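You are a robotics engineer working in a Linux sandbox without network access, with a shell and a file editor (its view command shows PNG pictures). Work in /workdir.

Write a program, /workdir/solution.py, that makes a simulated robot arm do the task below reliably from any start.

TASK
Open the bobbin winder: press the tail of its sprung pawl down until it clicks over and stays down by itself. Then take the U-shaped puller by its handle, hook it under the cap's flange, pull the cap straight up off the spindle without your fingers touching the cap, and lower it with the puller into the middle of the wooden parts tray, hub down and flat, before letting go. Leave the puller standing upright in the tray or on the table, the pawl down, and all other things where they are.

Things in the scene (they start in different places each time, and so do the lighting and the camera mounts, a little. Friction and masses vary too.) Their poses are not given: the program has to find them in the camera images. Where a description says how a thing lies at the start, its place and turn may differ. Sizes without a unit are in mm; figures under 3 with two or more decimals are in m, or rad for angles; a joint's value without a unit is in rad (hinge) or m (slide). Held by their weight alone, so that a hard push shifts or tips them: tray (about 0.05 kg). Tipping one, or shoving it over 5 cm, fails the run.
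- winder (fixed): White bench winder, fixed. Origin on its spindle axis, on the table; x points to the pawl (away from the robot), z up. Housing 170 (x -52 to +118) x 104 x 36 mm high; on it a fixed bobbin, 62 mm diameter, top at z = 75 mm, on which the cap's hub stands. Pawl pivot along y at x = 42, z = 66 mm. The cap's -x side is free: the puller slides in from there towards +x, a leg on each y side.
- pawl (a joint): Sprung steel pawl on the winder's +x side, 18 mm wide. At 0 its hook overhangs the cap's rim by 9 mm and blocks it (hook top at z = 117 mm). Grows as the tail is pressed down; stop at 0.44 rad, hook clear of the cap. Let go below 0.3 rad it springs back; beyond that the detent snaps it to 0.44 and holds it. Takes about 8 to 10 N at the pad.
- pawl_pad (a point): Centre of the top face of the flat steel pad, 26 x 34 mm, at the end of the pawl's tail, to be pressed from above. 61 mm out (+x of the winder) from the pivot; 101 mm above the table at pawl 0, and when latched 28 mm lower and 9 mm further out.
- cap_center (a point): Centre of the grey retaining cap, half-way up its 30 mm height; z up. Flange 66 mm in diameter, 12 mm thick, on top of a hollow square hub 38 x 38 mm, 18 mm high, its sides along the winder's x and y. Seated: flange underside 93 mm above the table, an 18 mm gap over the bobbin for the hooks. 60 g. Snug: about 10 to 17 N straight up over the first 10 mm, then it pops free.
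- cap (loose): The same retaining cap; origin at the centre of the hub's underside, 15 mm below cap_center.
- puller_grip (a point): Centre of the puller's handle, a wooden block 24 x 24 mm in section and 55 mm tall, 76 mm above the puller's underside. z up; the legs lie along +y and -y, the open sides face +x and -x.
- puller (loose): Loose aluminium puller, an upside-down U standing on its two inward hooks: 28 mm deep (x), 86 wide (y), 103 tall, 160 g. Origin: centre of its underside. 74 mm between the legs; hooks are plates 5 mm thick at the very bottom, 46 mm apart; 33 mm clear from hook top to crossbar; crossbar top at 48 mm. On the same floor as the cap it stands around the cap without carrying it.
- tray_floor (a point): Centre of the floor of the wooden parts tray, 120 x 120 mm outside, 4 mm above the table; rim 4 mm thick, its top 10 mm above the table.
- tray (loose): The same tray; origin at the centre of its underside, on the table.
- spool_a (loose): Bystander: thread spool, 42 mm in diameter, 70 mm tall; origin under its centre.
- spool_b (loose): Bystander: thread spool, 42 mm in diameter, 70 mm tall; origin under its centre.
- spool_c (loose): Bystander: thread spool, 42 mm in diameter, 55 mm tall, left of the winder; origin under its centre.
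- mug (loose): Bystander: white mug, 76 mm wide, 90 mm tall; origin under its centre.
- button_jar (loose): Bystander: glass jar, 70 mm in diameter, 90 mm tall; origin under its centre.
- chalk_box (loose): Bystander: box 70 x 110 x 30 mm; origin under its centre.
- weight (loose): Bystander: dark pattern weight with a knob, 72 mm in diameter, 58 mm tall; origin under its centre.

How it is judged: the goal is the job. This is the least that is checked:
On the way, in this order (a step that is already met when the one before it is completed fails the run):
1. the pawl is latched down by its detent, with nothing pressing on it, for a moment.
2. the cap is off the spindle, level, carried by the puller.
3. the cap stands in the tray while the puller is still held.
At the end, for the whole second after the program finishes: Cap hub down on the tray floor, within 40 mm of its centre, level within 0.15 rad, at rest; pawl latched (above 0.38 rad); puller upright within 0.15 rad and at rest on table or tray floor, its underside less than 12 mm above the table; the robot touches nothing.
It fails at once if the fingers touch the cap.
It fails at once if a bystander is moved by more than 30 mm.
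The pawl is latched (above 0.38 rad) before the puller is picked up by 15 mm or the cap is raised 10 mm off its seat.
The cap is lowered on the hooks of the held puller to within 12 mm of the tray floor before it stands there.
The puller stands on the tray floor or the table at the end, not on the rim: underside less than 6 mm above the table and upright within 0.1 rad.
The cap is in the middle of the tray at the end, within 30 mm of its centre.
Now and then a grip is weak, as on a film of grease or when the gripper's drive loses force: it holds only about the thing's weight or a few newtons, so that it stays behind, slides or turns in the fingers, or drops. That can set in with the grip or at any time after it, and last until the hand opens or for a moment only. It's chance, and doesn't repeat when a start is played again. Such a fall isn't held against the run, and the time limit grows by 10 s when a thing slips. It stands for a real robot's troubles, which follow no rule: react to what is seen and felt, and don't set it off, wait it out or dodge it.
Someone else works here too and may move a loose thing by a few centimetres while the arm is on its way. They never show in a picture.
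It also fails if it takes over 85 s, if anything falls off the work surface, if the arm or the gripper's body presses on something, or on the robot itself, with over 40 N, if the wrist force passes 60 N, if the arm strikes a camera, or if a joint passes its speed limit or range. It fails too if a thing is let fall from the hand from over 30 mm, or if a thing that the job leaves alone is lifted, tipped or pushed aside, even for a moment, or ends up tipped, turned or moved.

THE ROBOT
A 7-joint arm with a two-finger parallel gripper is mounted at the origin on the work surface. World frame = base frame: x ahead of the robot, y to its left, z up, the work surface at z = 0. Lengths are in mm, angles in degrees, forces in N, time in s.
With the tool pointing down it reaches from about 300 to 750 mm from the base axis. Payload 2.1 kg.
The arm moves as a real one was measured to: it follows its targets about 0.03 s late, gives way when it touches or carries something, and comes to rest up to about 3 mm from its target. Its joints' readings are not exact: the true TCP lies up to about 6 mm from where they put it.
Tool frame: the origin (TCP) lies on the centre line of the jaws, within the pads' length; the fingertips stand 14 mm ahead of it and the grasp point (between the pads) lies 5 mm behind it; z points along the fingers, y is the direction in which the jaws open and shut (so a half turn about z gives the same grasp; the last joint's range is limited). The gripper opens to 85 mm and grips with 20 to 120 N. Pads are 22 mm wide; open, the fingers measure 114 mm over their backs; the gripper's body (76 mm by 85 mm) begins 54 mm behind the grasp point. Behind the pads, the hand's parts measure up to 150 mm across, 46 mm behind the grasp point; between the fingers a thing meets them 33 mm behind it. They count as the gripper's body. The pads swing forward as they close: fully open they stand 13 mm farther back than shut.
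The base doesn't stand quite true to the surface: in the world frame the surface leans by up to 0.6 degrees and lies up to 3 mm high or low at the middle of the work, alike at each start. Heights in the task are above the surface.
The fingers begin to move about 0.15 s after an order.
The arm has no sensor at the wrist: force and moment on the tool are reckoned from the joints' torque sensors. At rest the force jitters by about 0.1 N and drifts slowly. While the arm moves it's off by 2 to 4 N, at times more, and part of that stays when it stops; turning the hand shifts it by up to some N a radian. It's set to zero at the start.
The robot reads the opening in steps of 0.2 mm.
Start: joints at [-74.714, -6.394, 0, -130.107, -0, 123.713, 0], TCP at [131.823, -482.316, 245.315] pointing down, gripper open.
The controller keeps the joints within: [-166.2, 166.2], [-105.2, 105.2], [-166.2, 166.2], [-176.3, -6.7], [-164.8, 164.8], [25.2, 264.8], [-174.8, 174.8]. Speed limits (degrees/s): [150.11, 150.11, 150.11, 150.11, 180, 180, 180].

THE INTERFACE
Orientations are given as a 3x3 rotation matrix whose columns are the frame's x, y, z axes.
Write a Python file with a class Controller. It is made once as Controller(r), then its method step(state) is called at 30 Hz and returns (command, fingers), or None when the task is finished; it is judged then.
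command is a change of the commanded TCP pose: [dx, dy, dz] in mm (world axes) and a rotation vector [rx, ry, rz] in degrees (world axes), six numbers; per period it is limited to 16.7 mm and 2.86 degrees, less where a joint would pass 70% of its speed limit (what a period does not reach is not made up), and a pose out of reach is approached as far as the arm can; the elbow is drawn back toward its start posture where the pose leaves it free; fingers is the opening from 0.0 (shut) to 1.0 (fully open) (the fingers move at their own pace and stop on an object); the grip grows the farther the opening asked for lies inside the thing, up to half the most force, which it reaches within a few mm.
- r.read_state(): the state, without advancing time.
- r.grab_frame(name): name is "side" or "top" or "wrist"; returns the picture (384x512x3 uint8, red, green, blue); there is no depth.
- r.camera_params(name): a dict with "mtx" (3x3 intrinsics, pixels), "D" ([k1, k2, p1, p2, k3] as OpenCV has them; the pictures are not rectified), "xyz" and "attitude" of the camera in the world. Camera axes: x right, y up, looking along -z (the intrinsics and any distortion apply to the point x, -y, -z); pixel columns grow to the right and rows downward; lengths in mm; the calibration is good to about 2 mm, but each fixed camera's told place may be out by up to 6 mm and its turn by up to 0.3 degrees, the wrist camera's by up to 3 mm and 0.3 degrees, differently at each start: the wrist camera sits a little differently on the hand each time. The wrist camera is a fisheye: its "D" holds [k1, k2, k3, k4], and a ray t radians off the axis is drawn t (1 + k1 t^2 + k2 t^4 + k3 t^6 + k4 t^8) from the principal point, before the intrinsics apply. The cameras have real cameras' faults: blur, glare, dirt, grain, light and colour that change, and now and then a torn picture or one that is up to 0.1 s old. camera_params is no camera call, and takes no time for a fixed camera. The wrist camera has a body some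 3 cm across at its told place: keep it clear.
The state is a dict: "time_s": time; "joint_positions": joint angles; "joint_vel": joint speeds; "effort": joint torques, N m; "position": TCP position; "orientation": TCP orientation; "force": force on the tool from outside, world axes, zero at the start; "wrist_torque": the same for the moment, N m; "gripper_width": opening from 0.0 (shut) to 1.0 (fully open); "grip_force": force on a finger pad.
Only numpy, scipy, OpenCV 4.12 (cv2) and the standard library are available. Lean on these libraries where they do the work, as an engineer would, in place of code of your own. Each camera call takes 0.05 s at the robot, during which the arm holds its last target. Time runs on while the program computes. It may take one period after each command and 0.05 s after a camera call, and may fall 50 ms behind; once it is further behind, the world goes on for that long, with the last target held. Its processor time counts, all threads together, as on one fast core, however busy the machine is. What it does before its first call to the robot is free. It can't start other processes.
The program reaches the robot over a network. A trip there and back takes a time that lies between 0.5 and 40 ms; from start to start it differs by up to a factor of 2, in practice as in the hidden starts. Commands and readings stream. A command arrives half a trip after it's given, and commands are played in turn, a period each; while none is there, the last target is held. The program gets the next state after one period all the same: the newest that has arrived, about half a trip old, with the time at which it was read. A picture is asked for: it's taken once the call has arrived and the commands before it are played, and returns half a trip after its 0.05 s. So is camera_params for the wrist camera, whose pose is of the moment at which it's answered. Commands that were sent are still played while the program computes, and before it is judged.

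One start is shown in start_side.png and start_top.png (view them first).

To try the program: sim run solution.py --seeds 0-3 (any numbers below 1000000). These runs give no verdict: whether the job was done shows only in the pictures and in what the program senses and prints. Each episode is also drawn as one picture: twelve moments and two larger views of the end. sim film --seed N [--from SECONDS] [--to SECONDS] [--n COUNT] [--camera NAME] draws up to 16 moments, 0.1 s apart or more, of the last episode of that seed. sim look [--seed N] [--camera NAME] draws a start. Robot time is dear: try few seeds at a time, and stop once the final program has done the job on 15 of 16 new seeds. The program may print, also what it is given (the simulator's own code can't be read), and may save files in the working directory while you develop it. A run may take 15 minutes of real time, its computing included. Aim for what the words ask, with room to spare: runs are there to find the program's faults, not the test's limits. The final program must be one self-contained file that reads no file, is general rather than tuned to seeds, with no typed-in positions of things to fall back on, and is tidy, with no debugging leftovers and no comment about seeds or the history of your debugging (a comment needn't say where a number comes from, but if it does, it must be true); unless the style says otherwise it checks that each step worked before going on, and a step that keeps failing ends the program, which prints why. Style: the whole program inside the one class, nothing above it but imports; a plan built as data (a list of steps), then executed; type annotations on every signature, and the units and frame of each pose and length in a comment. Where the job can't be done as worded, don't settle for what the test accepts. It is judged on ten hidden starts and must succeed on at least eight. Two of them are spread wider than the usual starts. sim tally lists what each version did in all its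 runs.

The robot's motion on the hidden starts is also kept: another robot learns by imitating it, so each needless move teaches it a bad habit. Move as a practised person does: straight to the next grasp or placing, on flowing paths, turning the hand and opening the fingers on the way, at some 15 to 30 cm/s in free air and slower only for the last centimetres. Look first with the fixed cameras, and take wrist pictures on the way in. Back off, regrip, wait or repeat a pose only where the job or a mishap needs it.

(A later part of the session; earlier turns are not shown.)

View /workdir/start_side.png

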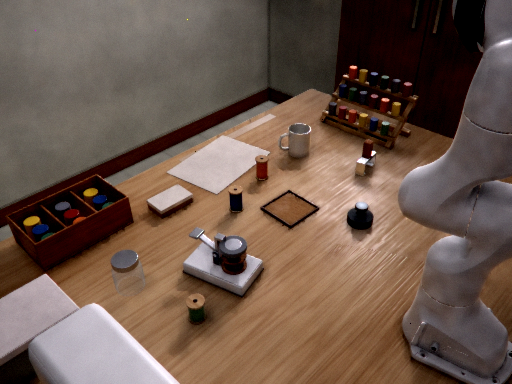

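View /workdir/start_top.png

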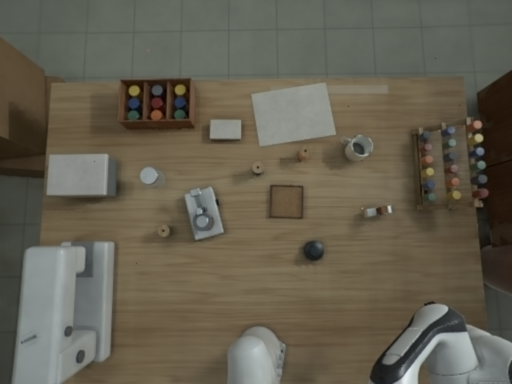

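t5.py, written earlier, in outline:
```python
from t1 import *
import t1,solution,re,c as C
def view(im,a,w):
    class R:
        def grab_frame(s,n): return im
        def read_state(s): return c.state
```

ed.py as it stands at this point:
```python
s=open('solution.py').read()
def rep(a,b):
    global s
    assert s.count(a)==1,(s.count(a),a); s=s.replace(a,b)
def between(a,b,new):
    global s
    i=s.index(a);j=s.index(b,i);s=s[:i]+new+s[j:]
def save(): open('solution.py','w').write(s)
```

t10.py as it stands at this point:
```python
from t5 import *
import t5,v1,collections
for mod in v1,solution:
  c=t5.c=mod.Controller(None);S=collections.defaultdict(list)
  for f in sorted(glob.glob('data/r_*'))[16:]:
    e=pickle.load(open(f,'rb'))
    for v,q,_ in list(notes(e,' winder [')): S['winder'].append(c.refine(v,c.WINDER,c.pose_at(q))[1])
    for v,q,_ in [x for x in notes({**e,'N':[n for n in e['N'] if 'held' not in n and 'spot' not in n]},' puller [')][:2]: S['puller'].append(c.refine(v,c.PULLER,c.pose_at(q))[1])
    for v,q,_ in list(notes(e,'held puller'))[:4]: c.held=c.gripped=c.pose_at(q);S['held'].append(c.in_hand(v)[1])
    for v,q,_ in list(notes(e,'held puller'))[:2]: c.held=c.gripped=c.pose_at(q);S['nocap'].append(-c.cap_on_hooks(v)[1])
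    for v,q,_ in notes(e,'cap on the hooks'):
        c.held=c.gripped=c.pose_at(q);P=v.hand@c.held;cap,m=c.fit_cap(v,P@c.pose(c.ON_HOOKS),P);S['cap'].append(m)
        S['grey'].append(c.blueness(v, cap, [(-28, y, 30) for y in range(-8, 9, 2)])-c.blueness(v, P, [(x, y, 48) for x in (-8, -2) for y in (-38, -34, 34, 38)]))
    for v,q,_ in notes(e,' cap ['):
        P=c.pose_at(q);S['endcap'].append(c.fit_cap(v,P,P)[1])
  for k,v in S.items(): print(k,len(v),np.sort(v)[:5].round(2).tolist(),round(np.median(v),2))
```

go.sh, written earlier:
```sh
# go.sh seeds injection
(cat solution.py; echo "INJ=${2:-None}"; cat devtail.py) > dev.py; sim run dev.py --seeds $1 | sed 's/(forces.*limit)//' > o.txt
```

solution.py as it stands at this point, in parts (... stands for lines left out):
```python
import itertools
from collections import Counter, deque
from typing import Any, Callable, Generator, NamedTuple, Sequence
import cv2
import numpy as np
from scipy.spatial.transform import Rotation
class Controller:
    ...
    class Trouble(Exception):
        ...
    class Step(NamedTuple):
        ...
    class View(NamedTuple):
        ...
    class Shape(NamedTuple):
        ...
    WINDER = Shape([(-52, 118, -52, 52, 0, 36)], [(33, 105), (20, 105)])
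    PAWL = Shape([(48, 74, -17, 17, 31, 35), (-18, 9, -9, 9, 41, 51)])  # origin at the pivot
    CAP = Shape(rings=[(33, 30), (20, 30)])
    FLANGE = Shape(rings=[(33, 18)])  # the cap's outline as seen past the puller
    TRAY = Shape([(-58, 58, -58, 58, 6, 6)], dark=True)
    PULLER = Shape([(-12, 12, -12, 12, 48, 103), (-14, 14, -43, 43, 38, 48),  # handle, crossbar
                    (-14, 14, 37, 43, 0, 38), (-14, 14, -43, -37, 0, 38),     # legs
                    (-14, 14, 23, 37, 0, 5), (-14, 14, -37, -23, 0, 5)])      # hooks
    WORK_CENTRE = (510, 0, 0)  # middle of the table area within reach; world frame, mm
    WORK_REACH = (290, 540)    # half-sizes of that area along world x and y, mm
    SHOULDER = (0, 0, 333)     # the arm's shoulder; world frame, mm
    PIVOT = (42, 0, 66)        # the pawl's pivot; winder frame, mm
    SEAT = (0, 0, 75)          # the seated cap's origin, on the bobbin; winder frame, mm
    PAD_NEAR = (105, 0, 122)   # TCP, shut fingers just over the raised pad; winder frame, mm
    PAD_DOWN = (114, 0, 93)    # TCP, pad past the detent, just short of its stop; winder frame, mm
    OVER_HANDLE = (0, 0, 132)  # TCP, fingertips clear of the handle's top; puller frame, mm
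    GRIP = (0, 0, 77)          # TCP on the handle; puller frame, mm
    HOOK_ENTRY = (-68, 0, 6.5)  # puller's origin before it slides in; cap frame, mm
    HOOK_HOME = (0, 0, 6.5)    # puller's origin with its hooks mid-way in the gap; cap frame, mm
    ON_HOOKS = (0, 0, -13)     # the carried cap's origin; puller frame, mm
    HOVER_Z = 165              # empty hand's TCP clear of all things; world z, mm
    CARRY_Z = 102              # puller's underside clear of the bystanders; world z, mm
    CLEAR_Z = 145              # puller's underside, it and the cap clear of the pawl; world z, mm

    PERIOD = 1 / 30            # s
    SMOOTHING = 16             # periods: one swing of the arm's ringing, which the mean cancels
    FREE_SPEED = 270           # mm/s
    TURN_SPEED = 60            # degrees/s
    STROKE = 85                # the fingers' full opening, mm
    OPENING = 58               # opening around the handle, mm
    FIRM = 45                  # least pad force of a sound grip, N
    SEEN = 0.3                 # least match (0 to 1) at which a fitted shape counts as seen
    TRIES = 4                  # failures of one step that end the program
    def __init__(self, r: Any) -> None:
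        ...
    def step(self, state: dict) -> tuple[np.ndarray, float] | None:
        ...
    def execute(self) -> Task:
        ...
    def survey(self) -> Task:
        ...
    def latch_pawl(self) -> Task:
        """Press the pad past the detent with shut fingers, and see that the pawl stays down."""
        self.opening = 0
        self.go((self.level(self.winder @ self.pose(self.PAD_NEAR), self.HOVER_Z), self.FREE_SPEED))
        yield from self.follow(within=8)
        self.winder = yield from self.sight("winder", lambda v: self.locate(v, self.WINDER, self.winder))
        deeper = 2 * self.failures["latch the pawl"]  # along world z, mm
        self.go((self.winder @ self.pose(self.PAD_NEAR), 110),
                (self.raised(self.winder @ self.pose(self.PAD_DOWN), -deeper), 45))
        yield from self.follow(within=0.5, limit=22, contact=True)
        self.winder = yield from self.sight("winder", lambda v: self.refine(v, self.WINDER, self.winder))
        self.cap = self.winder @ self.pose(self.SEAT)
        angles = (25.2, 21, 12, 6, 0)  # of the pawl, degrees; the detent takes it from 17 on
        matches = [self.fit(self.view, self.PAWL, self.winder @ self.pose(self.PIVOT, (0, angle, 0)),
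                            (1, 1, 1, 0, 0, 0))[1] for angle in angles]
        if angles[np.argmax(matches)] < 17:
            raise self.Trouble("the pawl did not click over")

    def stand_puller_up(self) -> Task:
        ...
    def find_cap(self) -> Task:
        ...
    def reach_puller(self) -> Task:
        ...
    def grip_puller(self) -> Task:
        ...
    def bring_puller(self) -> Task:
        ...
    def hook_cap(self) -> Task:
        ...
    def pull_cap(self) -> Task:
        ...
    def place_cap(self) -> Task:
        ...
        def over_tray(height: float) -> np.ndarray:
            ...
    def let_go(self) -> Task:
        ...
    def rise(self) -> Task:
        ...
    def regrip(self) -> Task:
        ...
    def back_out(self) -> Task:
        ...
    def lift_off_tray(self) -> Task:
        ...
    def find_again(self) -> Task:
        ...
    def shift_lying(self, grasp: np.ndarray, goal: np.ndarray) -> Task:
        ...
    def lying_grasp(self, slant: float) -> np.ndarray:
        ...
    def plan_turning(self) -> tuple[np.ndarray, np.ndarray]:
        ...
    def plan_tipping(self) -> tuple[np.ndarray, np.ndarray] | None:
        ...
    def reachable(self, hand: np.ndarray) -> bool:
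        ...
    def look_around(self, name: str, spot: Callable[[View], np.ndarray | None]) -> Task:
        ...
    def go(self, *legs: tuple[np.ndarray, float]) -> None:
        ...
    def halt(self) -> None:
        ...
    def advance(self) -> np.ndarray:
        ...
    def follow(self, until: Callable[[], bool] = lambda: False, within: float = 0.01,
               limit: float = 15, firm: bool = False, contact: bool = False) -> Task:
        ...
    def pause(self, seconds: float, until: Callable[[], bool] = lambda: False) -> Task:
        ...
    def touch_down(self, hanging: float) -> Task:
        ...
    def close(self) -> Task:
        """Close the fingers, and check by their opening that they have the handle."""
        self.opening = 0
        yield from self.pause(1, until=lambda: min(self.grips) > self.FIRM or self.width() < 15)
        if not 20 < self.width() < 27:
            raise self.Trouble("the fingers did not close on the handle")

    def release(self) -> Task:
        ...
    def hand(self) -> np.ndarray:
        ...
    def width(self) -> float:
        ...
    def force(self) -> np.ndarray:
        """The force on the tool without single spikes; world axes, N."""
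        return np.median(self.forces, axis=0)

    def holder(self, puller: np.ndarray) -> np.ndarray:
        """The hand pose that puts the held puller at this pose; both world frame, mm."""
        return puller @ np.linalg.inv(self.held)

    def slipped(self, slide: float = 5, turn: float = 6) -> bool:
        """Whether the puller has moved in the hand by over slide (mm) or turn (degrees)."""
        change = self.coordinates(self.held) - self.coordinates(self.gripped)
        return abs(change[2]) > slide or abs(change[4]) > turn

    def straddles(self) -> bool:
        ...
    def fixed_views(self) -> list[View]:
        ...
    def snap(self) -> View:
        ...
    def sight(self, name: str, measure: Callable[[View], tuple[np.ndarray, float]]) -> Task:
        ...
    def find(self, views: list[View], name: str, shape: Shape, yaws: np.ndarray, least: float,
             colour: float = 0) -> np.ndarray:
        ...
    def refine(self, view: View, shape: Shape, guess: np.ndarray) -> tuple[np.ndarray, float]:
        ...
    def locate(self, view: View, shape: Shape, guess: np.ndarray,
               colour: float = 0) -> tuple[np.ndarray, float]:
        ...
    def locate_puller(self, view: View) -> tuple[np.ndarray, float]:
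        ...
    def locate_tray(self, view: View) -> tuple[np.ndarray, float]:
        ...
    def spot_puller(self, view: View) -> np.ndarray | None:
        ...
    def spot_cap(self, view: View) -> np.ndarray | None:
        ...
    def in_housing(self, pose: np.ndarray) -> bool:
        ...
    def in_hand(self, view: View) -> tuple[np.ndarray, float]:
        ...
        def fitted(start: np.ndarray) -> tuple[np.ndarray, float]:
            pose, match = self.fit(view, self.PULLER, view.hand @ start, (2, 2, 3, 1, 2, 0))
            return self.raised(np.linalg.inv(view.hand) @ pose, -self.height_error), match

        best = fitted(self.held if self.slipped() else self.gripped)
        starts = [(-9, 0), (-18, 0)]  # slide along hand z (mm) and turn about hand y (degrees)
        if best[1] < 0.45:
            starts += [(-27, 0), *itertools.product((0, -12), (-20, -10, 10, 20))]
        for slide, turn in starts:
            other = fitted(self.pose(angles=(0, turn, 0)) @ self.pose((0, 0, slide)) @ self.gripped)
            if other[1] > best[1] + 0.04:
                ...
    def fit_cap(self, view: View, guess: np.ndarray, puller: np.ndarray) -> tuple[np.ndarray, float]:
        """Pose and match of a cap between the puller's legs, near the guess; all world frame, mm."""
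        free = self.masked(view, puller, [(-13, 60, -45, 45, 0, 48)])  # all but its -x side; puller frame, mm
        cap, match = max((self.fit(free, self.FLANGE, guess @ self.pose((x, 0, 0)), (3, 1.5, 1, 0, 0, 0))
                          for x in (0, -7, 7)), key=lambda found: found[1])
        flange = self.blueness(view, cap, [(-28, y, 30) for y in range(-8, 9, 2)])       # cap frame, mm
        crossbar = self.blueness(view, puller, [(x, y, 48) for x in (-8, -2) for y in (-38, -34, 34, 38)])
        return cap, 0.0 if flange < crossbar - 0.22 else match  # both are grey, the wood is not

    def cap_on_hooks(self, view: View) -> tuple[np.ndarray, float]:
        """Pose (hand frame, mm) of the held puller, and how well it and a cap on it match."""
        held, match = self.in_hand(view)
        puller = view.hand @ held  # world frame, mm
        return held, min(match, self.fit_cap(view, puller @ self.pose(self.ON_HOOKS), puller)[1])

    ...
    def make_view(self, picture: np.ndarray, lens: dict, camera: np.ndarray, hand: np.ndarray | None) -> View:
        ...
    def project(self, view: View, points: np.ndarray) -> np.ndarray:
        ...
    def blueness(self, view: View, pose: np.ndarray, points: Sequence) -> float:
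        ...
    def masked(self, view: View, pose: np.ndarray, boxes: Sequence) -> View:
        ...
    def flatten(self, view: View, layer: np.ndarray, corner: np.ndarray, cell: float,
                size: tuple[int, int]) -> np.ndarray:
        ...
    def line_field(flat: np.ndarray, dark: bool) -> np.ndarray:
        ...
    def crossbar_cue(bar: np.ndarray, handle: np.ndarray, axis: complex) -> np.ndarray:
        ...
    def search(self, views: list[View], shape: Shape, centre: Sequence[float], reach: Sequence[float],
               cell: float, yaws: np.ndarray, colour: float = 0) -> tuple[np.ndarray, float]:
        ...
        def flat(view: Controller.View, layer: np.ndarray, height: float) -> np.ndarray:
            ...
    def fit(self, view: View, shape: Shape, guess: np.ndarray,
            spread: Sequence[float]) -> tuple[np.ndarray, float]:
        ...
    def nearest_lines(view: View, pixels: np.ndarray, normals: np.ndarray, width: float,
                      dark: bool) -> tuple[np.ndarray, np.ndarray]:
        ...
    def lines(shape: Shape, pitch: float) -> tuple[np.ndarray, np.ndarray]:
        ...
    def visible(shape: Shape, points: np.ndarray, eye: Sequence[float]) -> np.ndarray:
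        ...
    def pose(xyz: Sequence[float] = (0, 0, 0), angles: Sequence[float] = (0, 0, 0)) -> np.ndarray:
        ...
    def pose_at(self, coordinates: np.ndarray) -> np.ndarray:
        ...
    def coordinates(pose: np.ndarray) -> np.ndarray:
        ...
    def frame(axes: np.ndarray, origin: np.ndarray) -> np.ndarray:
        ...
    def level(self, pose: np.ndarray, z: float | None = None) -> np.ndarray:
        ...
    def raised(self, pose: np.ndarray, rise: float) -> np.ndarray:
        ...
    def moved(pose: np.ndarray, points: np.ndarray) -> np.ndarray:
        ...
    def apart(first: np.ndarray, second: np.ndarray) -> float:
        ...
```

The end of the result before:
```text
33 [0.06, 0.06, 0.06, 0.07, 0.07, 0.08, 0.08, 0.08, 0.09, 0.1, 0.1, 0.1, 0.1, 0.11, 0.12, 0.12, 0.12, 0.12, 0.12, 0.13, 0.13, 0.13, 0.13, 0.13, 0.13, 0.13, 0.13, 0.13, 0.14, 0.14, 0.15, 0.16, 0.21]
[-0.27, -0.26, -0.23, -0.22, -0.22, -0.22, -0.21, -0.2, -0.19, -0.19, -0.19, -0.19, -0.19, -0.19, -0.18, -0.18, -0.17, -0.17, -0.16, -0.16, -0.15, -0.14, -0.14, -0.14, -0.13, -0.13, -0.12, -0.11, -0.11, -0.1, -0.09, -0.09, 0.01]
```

```bash
cd /workdir; sim run solution.py --seeds 100-107 | sed 's/(forces.*limit)//' | grep -v "printed:"; sim run solution.py --seeds 108-115 | sed 's/(forces.*limit)//' | grep -v "printed:"
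```

```text
seed 100: ran (22.17 s, 0.47 s of it while the program computed)
  peaks : {'wrist_N': 7.66, 'joint_speed': 0.28}
    Done: the pawl is latched, and the cap and the puller stand in the tray.
seed 101: ran (21.03 s, 0.29 s of it while the program computed)
  peaks : {'wrist_N': 7.04, 'joint_speed': 0.28}
    Done: the pawl is latched, and the cap and the puller stand in the tray.
seed 102: ran (22.0 s, 0.29 s of it while the program computed)
  peaks : {'wrist_N': 7.81, 'joint_speed': 0.33}; upsets: ['puller was moved 26 mm at 7.6 s']
    Done: the pawl is latched, and the cap and the puller stand in the tray.
seed 103: ran (22.99 s, 0.29 s of it while the program computed)
  peaks : {'wrist_N': 9.11, 'joint_speed': 0.33}; upsets: ['puller was moved 18 mm at 7.8 s']
    Done: the pawl is latched, and the cap and the puller stand in the tray.
seed 104: ran (21.33 s, 0.28 s of it while the program computed)
  peaks : {'wrist_N': 7.35, 'joint_speed': 0.33}
    Done: the pawl is latched, and the cap and the puller stand in the tray.
seed 105: ran (23.47 s, 0.3 s of it while the program computed)
  peaks : {'wrist_N': 8.27, 'joint_speed': 0.46}; upsets: ['puller was moved 29 mm at 2.6 s']
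    10.0 s, bring the puller: the grip has gone weak
    Done: the pawl is latched, and the cap and the puller stand in the tray.
seed 106: ran (21.18 s, 0.3 s of it while the program computed)
  peaks : {'wrist_N': 8.33, 'joint_speed': 0.33}
    Done: the pawl is latched, and the cap and the puller stand in the tray.
seed 107: ran (20.48 s, 0.3 s of it while the program computed)
  peaks : {'wrist_N': 8.28, 'joint_speed': 0.4}
    Done: the pawl is latched, and the cap and the puller stand in the tray.
seed 100 drawn, picture: /workdir/pics/film_81_100.png
seed 101 drawn, picture: /workdir/pics/film_81_101.png
seed 102 drawn, picture: /workdir/pics/film_81_102.png
seed 103 drawn, picture: /workdir/pics/film_81_103.png
seed 104 drawn, picture: /workdir/pics/film_81_104.png
seed 105 drawn, picture: /workdir/pics/film_81_105.png
seed 106 drawn, picture: /workdir/pics/film_81_106.png
seed 107 drawn, picture: /workdir/pics/film_81_107.png
8 run
seed 108: ran (26.59 s, 0.39 s of it while the program computed)
  peaks : {'wrist_N': 7.38, 'joint_speed': 0.33}; upsets: ['puller was moved 27 mm at 2.2 s']
    13.2 s, pull the cap: the puller has slid in the fingers
    15.7 s, pull the cap: the puller has slid in the fingers
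    Done: the pawl is latched, and the cap and the puller stand in the tray.
seed 109: ran (22.48 s, 0.28 s of it while the program computed)
  peaks : {'wrist_N': 7.26, 'joint_speed': 0.33}
    8.8 s, bring the puller: the grip has gone weak
    Done: the pawl is latched, and the cap and the puller stand in the tray.
seed 110: ran (20.92 s, 0.35 s of it while the program computed)
  peaks : {'wrist_N': 9.08, 'joint_speed': 0.35}
    Done: the pawl is latched, and the cap and the puller stand in the tray.
seed 111: ran (20.15 s, 0.29 s of it while the program computed)
  peaks : {'wrist_N': 8.53, 'joint_speed': 0.32}
    Done: the pawl is latched, and the cap and the puller stand in the tray.
seed 112: ran (20.8 s, 0.29 s of it while the program computed)
  peaks : {'wrist_N': 8.31, 'joint_speed': 0.27}
    Done: the pawl is latched, and the cap and the puller stand in the tray.
seed 113: ran (19.42 s, 0.29 s of it while the program computed)
  peaks : {'wrist_N': 7.58, 'joint_speed': 0.24}
    Done: the pawl is latched, and the cap and the puller stand in the tray.
seed 114: ran (21.77 s, 0.29 s of it while the program computed)
  peaks : {'wrist_N': 8.05, 'joint_speed': 0.27}
    Done: the pawl is latched, and the cap and the puller stand in the tray.
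seed 115: ran (23.9 s, 0.28 s of it while the program computed)
  peaks : {'wrist_N': 10.51, 'joint_speed': 0.36}
    Done: the pawl is latched, and the cap and the puller stand in the tray.
seed 108 drawn, picture: /workdir/pics/film_89_108.png
seed 109 drawn, picture: /workdir/pics/film_89_109.png
seed 110 drawn, picture: /workdir/pics/film_89_110.png
seed 111 drawn, picture: /workdir/pics/film_89_111.png
seed 112 drawn, picture: /workdir/pics/film_89_112.png
seed 113 drawn, picture: /workdir/pics/film_89_113.png
seed 114 drawn, picture: /workdir/pics/film_89_114.png
seed 115 drawn, picture: /workdir/pics/film_89_115.png
8 run
```

```bash
cd /workdir; python3 - <<'E'
import cv2,numpy as np
T=[]
for s in range(100,116):
    im=cv2.imread('pics/film_%d_%d.png'%(81 if s<108 else 89,s))
    a=cv2.resize(im[450+60:450+200,900+50:900+240],(342,252),interpolation=cv2.INTER_CUBIC);b=cv2.resize(im[675+170:675+270,255:355],(252,252),interpolation=cv2.INTER_CUBIC)
    t=np.hstack([a,b]);cv2.putText(t,str(s),(5,20),0,.7,(0,255,255),2);T.append(t)
T+=[T[0]*0]*2
cv2.imwrite('b.png',np.vstack([np.hstack(T[i*3:i*3+3]) for i in range(6)]))
E
sh go.sh 108; cut -c1-120 o.txt
```

View /workdir/b.png

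```text
seed 108: ran (22.05 s, 0.28 s of it while the program computed)
  peaks : {'wrist_N': 7.28, 'joint_speed': 0.33}; upsets: ['puller was moved 27 mm at 2.1 s']
  printed:
    # 0.0 STEP find the things
    # 0.43 STEP latch the pawl
    # 3.9 winder [540.6 179.8  -3.8   3.5   0.    0. ] 0.69
    # 5.5 winder [539.2 179.8  -1.6   3.6   0.    0. ] 0.65
    # 5.5 STEP stand the puller up
    # 5.5 STEP find the cap
    # 5.5 STEP reach the puller
    # 7.49 puller [468.1 -88.7  -1.5  -6.5   0.    0. ] 0.51
    # 8.12 puller [469.1 -87.   -4.4  -5.9   0.    0. ] 0.61
    # 8.12 STEP grip the puller
    # 9.45 held puller [  0.1   0.6 -78.8  -0.2   0.1  -0. ] 0.63
    # 9.45 STEP bring the puller
    # 9.84 held puller [  0.3   0.5 -77.8  -0.4   0.1  -0. ] 0.63
    # 10.9 STEP hook the cap
    # 11.6 held puller [  0.5   0.2 -78.1  -0.1  -0.6   0. ] 0.56
    # 13.17 held puller [  1.4   0.3 -78.1  -0.4  -0.9  -0. ] 0.53
    # 13.17 STEP pull the cap
    # 14.06 cap on the hooks [  1.2   0.3 -78.2  -0.3  -0.9  -0. ] 0.0
    # 14.42 cap on the hooks [  1.2   0.3 -78.   -0.5  -0.9  -0. ] 0.56
    # 14.88 STEP place the cap
    # 17.75 cap on the hooks [  1.2   0.4 -77.2  -0.5  -1.1  -0. ] 0.59
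    # 17.75 tray [ 600.1 -353.5   -0.8  -13.8    0.     0. ] 0.85
    # 19.27 touch [ 1.2  0.1  4.4 17.5 -0.1 -0. ] [-1.8 -1.1  2.4]
    # 19.27 STEP let go
    # 20.47 puller [ 600.5 -353.7    1.8    2.3    0.     0. ] 0.63
    # 20.47 cap [ 607.  -353.2    1.8    2.3    0.     0. ] 0.65
    Done: the pawl is latched, and the cap and the puller stand in the tray.
seed 108 drawn, picture: /workdir/pics/film_90_108.png
1 run
```

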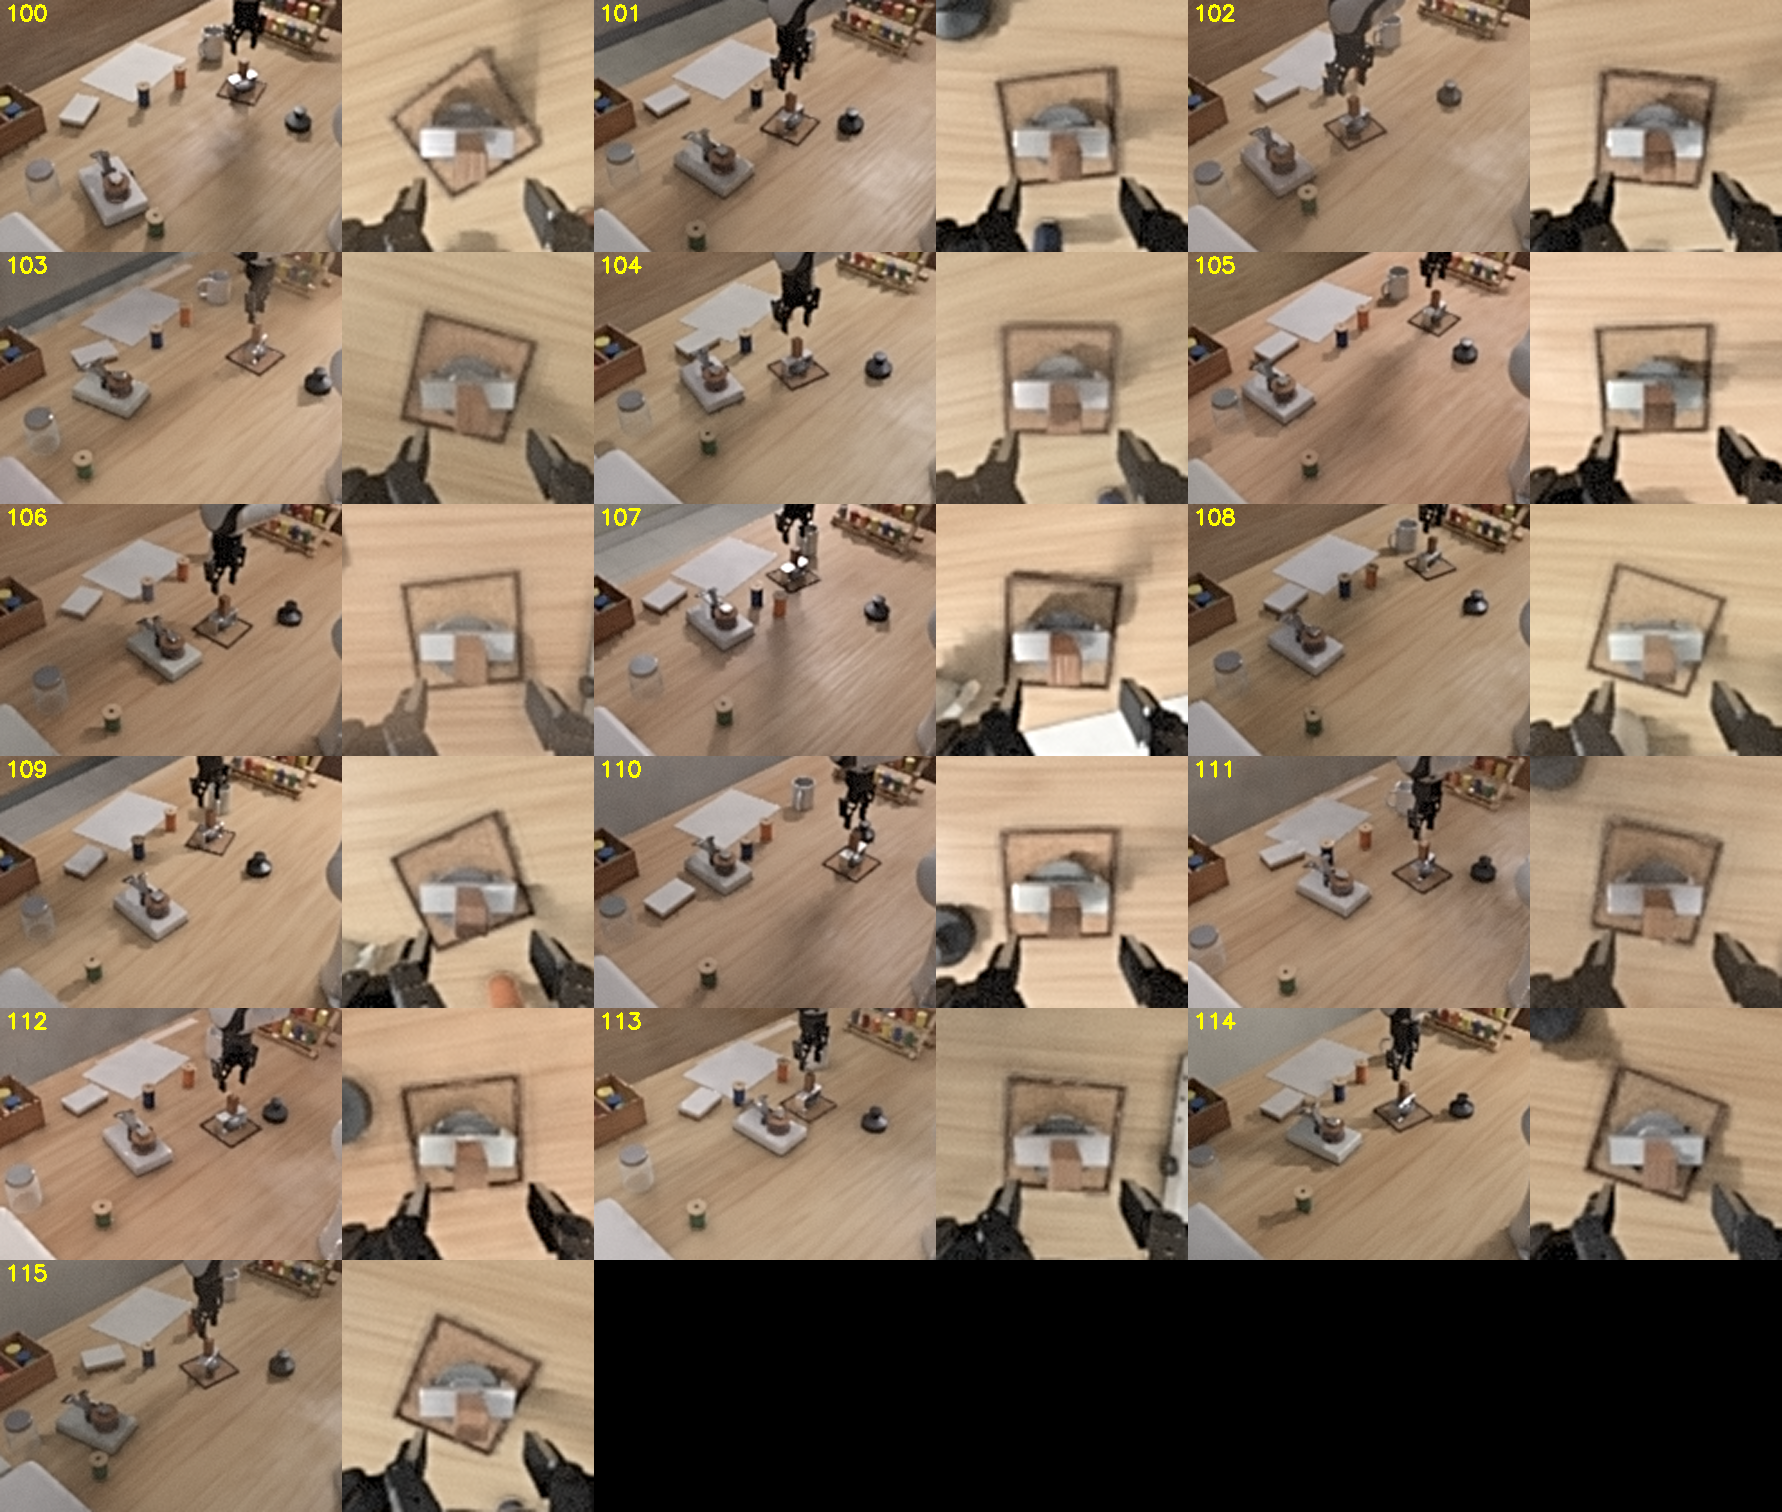

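```bash
cd /workdir; cat > t13.py <<'E'
from t5 import *
O=[];R=[]
for f in sorted(glob.glob('data/r_*'))[::-1][:45]:
    e=pickle.load(open(f,'rb'))
    if any('INJECT' in n and float(n.split()[0])<15 for n in e['N']) and not any('STEP pull' in n for n in e['N']): continue
    tp=[float(n.split()[0]) for n in e['N'] if 'STEP pull' in n]
    if not tp: continue
    H=list(notes({**e,'N':[n for n in e['N'] if float(n.split()[0])<=tp[0]]},'held puller'))
    if len(H)<4: continue
    g=c.pose_at(H[-4][1]);L=H[-2:]+list(notes(e,'cap on the hooks'))[:1];o=[]
    for v,q,im in L:
        r=[c.fit(v,c.PULLER,v.hand@c.pose((0,0,s))@g,(2,2,3,1,2,0)) for s in(0,-9,-18)]
        o.append(' '.join('%5.1f/%.2f'%((np.linalg.inv(v.hand)@p)[2,3]-g[2,3],m) for p,m in r))
        if len(O)<3:O.append(draw(v,im,r[0][0],c.lines(c.PULLER,4)[0],6,45))
    print(' | '.join(o),'INJ' if any('INJECT' in n and float(n.split()[0])<tp[0]+1 and float(n.split()[0])>tp[0]-2 for n in e['N']) else '')
cv2.imwrite('a.png',np.hstack(O))
E
python3 t13.py; sim film --seed 108 --from 13 --to 14 --n 2 --camera wrist
```

View /workdir/a.png

```text
 -0.3/0.57  -3.1/0.54 -18.0/0.37 |  -0.5/0.54  -4.5/0.51 -19.4/0.35 |  -0.6/0.51  -4.4/0.48 -16.7/0.34 
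 -0.1/0.64  -2.9/0.63 -15.0/0.36 |   0.2/0.63  -4.1/0.62 -14.7/0.36 |  -3.1/0.41  -9.9/0.53 -14.7/0.49 INJ
 -1.2/0.61  -5.2/0.49 -16.0/0.40 |  -0.9/0.57  -6.3/0.50 -16.9/0.38 |  -0.5/0.59  -4.4/0.57 -17.1/0.40 
  0.3/0.61  -4.7/0.60 -14.7/0.35 |   0.4/0.61  -4.7/0.63 -16.0/0.35 |   0.6/0.60  -5.8/0.60 -16.1/0.35 
  0.3/0.65  -3.2/0.61 -16.6/0.34 |   0.4/0.62  -5.4/0.40 -15.5/0.36 |  -0.6/0.27  -9.9/0.44 -21.1/0.53 INJ
 -2.1/0.60  -7.2/0.51 -15.6/0.44 |  -2.3/0.59  -5.5/0.49 -16.1/0.35 |  -2.7/0.59  -5.4/0.46 -17.0/0.36 
 -0.2/0.62  -3.9/0.60 -15.3/0.31 |   1.8/0.59  -5.9/0.58 -16.5/0.36 |  -2.1/0.35 -11.1/0.47 -17.5/0.48 INJ
  0.5/0.51  -5.4/0.46 -15.9/0.35 |  -3.5/0.49  -8.4/0.52 -15.0/0.47 |  -2.7/0.52  -8.1/0.50 -15.4/0.50 INJ
 -0.0/0.52  -4.8/0.50 -15.6/0.35 |  -2.3/0.37  -8.9/0.54 -15.8/0.49 |  -2.1/0.33 -10.8/0.51 -17.0/0.50 INJ
  1.6/0.56  -7.1/0.51 -15.1/0.42 |  -0.9/0.51  -7.0/0.46 -16.1/0.38 |  -0.9/0.53  -7.5/0.42 -18.2/0.34 
 -0.9/0.59  -6.8/0.50 -18.0/0.42 |  -0.0/0.59  -6.9/0.50 -15.8/0.48 |  -0.3/0.60  -7.0/0.46 -15.1/0.43 
 -0.8/0.61  -3.9/0.59 -15.6/0.40 |  -0.7/0.55  -4.4/0.56 -15.5/0.39 |  -0.7/0.55  -4.6/0.55 -17.2/0.39 
 -0.4/0.62  -7.2/0.51 -16.4/0.42 |  -0.4/0.61  -6.4/0.53 -16.9/0.45 |  -0.9/0.59  -6.7/0.55 -17.3/0.41 
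 -0.3/0.59  -8.3/0.55 -17.5/0.50 |  -1.1/0.62  -6.9/0.56 -17.1/0.52 |  -0.7/0.63  -7.9/0.60 -17.7/0.52 
 -0.1/0.56  -3.8/0.51 -16.1/0.32 |  -0.3/0.55  -5.8/0.48 -17.6/0.35 |   0.2/0.58  -4.3/0.41 -17.1/0.36 
 -0.9/0.53  -4.3/0.46 -14.5/0.32 |  -1.1/0.51  -3.9/0.41 -14.6/0.29 |  -0.9/0.49  -4.1/0.36 -16.8/0.27 INJ
 -1.1/0.54  -5.3/0.54 -15.0/0.35 |  -1.5/0.53  -5.9/0.54 -14.1/0.36 |  -0.5/0.53  -3.9/0.52 -15.8/0.32 INJ
 -0.1/0.60  -3.5/0.57 -15.5/0.36 |  -0.8/0.58  -4.7/0.57 -15.4/0.38 |  -0.8/0.55  -5.3/0.54 -15.0/0.35 
  1.4/0.64  -2.8/0.62 -16.7/0.37 |   2.6/0.63  -3.5/0.60 -15.1/0.42 |   2.7/0.62  -3.7/0.59 -14.8/0.42 
  0.4/0.64  -6.5/0.52 -15.6/0.47 |   0.5/0.57  -5.0/0.43 -16.1/0.41 |   1.2/0.57  -6.6/0.42 -16.4/0.40 
 -1.3/0.62  -4.4/0.58 -16.2/0.40 |   0.4/0.59  -5.1/0.58 -16.2/0.43 |   0.1/0.61  -5.2/0.58 -14.6/0.41 
  0.5/0.62  -3.7/0.59 -16.5/0.37 |   1.5/0.61  -5.3/0.57 -15.1/0.43 |   1.6/0.59  -5.5/0.56 -15.0/0.39 
 -0.9/0.52  -5.5/0.46 -15.0/0.38 |   0.7/0.55  -6.0/0.49 -14.5/0.40 |   0.6/0.54  -4.1/0.54 -15.1/0.38 
  1.1/0.59  -3.8/0.54 -19.0/0.37 |   1.0/0.57  -3.9/0.53 -19.7/0.36 |   0.7/0.54  -2.5/0.48 -19.6/0.37 
  0.4/0.60  -6.7/0.47 -15.8/0.34 |   0.9/0.64  -7.0/0.43 -15.0/0.38 |   1.0/0.61  -6.8/0.49 -14.9/0.37 
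picture: /workdir/pics/part_1_108.png
```

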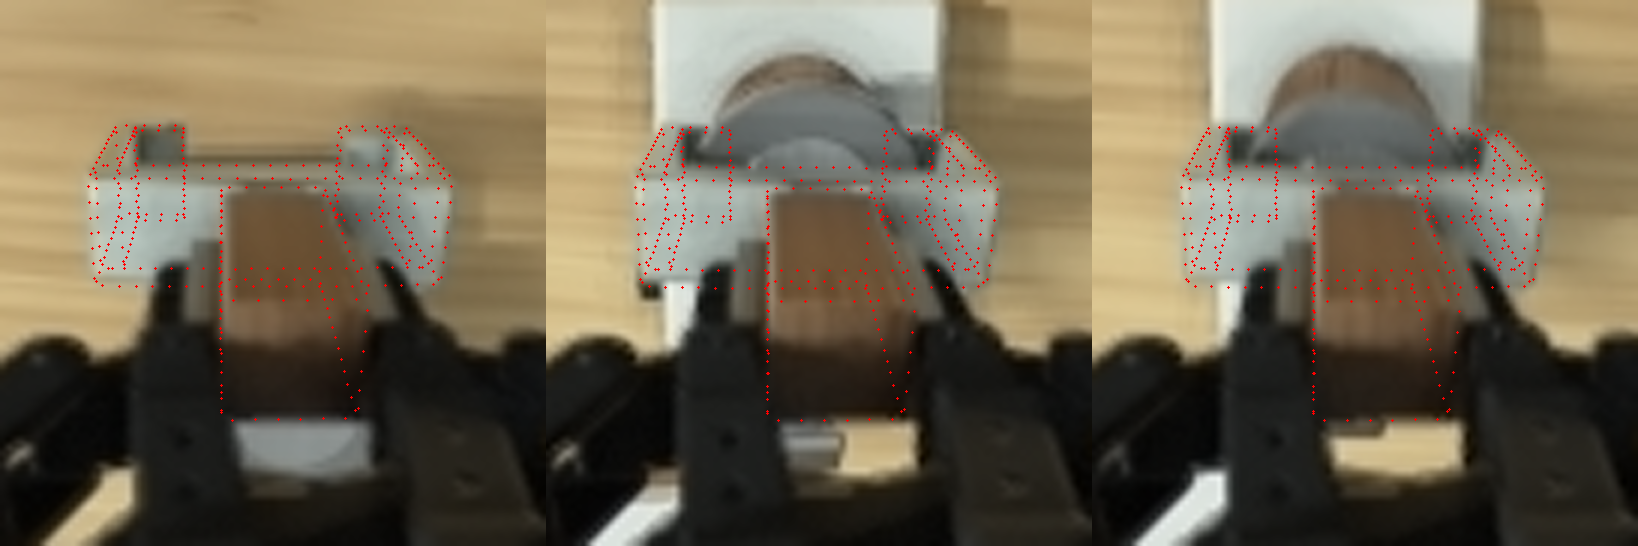

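```bash
cd /workdir; python3 - <<'E'
from ed import *
rep("best[1] + 0.04","best[1] + 0.08")
rep("slide: float = 5,","slide: float = 6,")
rep("HOOK_HOME = (0, 0, 6.5) ","HOOK_HOME = (2, 0, 6.5) ")
between("        cap, match = max((self.fit(free, self.FLANGE","    def cap_on_hooks",'''        crossbar = self.blueness(view, puller, list(itertools.product((-8, -2), (-38, -34, 34, 38), (48,))))
        best = guess, 0.0
        for x in (0, -6, 6, 11):  # along the guess's x, mm
            cap, match = self.fit(free, self.FLANGE, guess @ self.pose((x, 0, 0)), (3, 1.5, 1, 0, 0, 0))
            flange = self.blueness(view, cap, [(-28, y, 30) for y in range(-8, 9, 2)])  # cap frame, mm
            if match > best[1] and not flange < crossbar - 0.22:  # both are grey, the wood is not
                best = cap, match
        return best

''')
rep("""        self.opening = 0
        yield from self.pause(1,""","""        self.opening = 0
        yield from self.pause(1,""")
save()
E
awk 'length>120' solution.py; grep -n "print\|seed\|debug\|dbg" solution.py; python3 t10.py 2>/dev/null | tail -7
for s in 200-207 208-215; do sim run solution.py --seeds $s | sed 's/(forces.*limit)//' | grep -v "printed:\|drawn"; done
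```

```text
156:                print(f"{self.state['time_s']:.1f} s, {step.name}: {trouble}")
158:                    print(f"Giving up: '{step.name}' failed {self.TRIES} times.")
160:        print("Done: the pawl is latched, and the cap and the puller stand in the tray.")
winder 60 [0.45, 0.47, 0.47, 0.47, 0.49] 0.66
puller 60 [0.43, 0.5, 0.52, 0.53, 0.54] 0.63
held 110 [0.51, 0.51, 0.51, 0.51, 0.52] 0.62
nocap 60 [-0.0, -0.0, -0.0, -0.0, -0.0] 0.0
cap 57 [0.37, 0.39, 0.41, 0.46, 0.47] 0.66
grey 57 [-0.15, -0.13, -0.1, -0.09, -0.09] -0.01
endcap 26 [0.0, 0.51, 0.56, 0.59, 0.6] 0.65
seed 200: ran (21.79 s, 0.29 s of it while the program computed)
  peaks : {'wrist_N': 7.6, 'joint_speed': 0.32}
    Done: the pawl is latched, and the cap and the puller stand in the tray.
seed 201: ran (21.97 s, 0.3 s of it while the program computed)
  peaks : {'wrist_N': 8.41, 'joint_speed': 0.3}
    Done: the pawl is latched, and the cap and the puller stand in the tray.
seed 202: ran (22.17 s, 0.29 s of it while the program computed)
  peaks : {'wrist_N': 6.71, 'joint_speed': 0.35}
    9.4 s, bring the puller: the grip has gone weak
    Done: the pawl is latched, and the cap and the puller stand in the tray.
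seed 203: ran (21.43 s, 0.3 s of it while the program computed)
  peaks : {'wrist_N': 7.88, 'joint_speed': 0.31}; upsets: ['puller was moved 23 mm at 7.5 s']
    Done: the pawl is latched, and the cap and the puller stand in the tray.
seed 204: ran (20.93 s, 0.29 s of it while the program computed)
  peaks : {'wrist_N': 7.95, 'joint_speed': 0.34}
    Done: the pawl is latched, and the cap and the puller stand in the tray.
seed 205: ran (20.46 s, 0.28 s of it while the program computed)
  peaks : {'wrist_N': 7.41, 'joint_speed': 0.28}; upsets: ['puller was moved 21 mm at 2.4 s']
    Done: the pawl is latched, and the cap and the puller stand in the tray.
seed 206: ran (20.26 s, 0.28 s of it while the program computed)
  peaks : {'wrist_N': 8.74, 'joint_speed': 0.35}; upsets: ['puller was moved 22 mm at 6.4 s']
    Done: the pawl is latched, and the cap and the puller stand in the tray.
seed 207: ran (20.39 s, 0.29 s of it while the program computed)
  peaks : {'wrist_N': 7.39, 'joint_speed': 0.27}; upsets: ['puller was moved 16 mm at 1.6 s']
    Done: the pawl is latched, and the cap and the puller stand in the tray.
8 run
seed 208: ran (23.17 s, 0.29 s of it while the program computed)
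  peaks : {'wrist_N': 9.1, 'joint_speed': 0.37}
    Done: the pawl is latched, and the cap and the puller stand in the tray.
seed 209: ran (20.37 s, 0.3 s of it while the program computed)
  peaks : {'wrist_N': 7.75, 'joint_speed': 0.44}
    Done: the pawl is latched, and the cap and the puller stand in the tray.
seed 210: ran (21.24 s, 0.3 s of it while the program computed)
  peaks : {'wrist_N': 7.67, 'joint_speed': 0.32}; upsets: ['puller was moved 23 mm at 7.0 s']
    Done: the pawl is latched, and the cap and the puller stand in the tray.
seed 211: ran (20.72 s, 0.28 s of it while the program computed)
  peaks : {'wrist_N': 7.88, 'joint_speed': 0.45}; upsets: ['puller was moved 22 mm at 6.8 s']
    Done: the pawl is latched, and the cap and the puller stand in the tray.
seed 212: ran (21.05 s, 0.29 s of it while the program computed)
  peaks : {'wrist_N': 7.18, 'joint_speed': 0.35}
    Done: the pawl is latched, and the cap and the puller stand in the tray.
seed 213: ran (20.71 s, 0.28 s of it while the program computed)
  peaks : {'wrist_N': 7.24, 'joint_speed': 0.3}
    Done: the pawl is latched, and the cap and the puller stand in the tray.
seed 214: ran (21.64 s, 0.33 s of it while the program computed)
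  peaks : {'wrist_N': 7.9, 'joint_speed': 0.29}; upsets: ['puller was moved 24 mm at 2.5 s']
    Done: the pawl is latched, and the cap and the puller stand in the tray.
seed 215: ran (20.7 s, 0.29 s of it while the program computed)
  peaks : {'wrist_N': 7.99, 'joint_speed': 0.29}; upsets: ['puller was moved 25 mm at 2.1 s']
    Done: the pawl is latched, and the cap and the puller stand in the tray.
8 run
```

```bash
cd /workdir; python3 - <<'E'
import cv2,numpy as np,glob
T=[]
for s in range(200,216):
    im=cv2.imread(glob.glob('pics/film_*_%d.png'%s)[0])
    a=cv2.resize(im[450+60:450+200,900+50:900+240],(342,252),interpolation=cv2.INTER_CUBIC);b=cv2.resize(im[675+170:675+270,255:355],(252,252),interpolation=cv2.INTER_CUBIC)
    t=np.hstack([a,b]);cv2.putText(t,str(s),(5,20),0,.7,(0,255,255),2);T.append(t)
T+=[T[0]*0]*2
cv2.imwrite('pics/ends.png',np.vstack([np.hstack(T[i*3:i*3+3]) for i in range(6)]))
E
sim tally | tail -8; mkdir -p dev; for f in *.py *.png *.sh *.txt; do case $f in solution.py|start_*) ;; *) mv $f dev/;; esac; done; mv data dev/; ls; head -12 solution.py; wc -l solution.py
```

View /workdir/pics/ends.png

```text
version 17, dev.py: 1 runs, on seeds 32; peak wrist force 9 N, highest fall 8 mm, largest shift of a thing to be left alone 0 mm
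version 18, dev.py: 1 runs, on seeds 30; peak wrist force 9 N, highest fall 85 mm, largest shift of a thing to be left alone 0 mm
version 19, dev.py: 1 runs, on seeds 32; peak wrist force 19 N, highest fall 5 mm, largest shift of a thing to be left alone 0 mm
version 20, dev.py: 2 runs, on seeds 33-34; peak wrist force 9 N, highest fall 74 mm, largest shift of a thing to be left alone 0 mm
version 21, dev.py: 1 runs, on seeds 32; peak wrist force 9 N, highest fall 3 mm, largest shift of a thing to be left alone 0 mm
version 22, solution.py: 16 runs, on seeds 100-115; peak wrist force 10 N, highest fall 1 mm, largest shift of a thing to be left alone 0 mm
version 23, dev.py: 1 runs, on seeds 108; peak wrist force 7 N, highest fall 1 mm, largest shift of a thing to be left alone 0 mm
version 24, solution.py as it stands: 16 runs, on seeds 200-215; peak wrist force 9 N, highest fall 1 mm, largest shift of a thing to be left alone 0 mm
dev
pics
solution.py
start_side.png
start_top.png
import itertools
from collections import Counter, deque
from typing import Any, Callable, Generator, NamedTuple, Sequence

import cv2
import numpy as np
from scipy.spatial.transform import Rotation


class Controller:
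    """Latches the winder's pawl, pulls the cap with the puller and sets both in the tray.

969 solution.py
```

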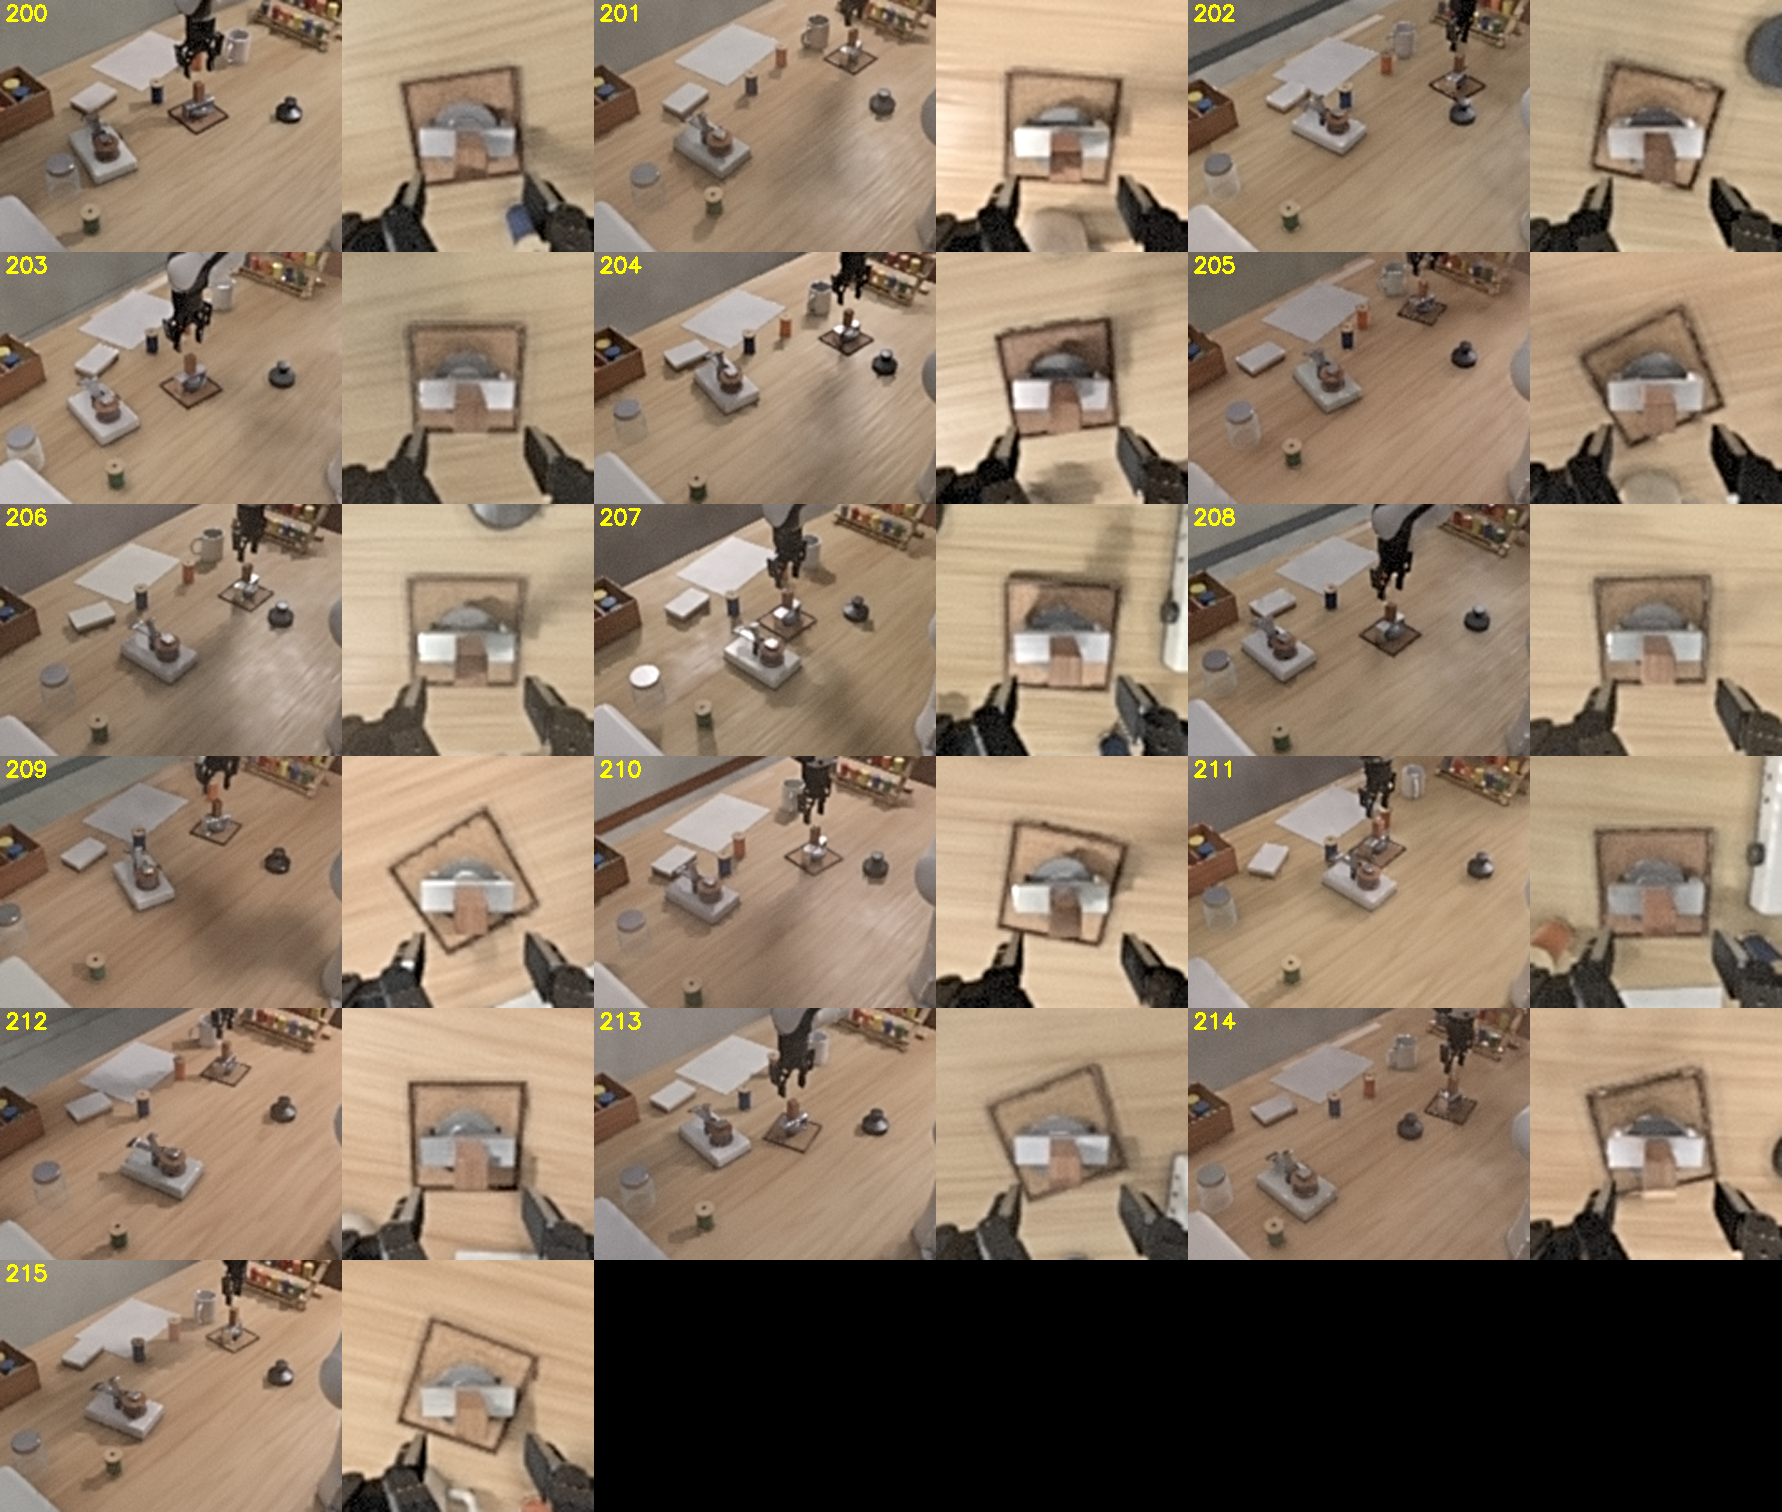

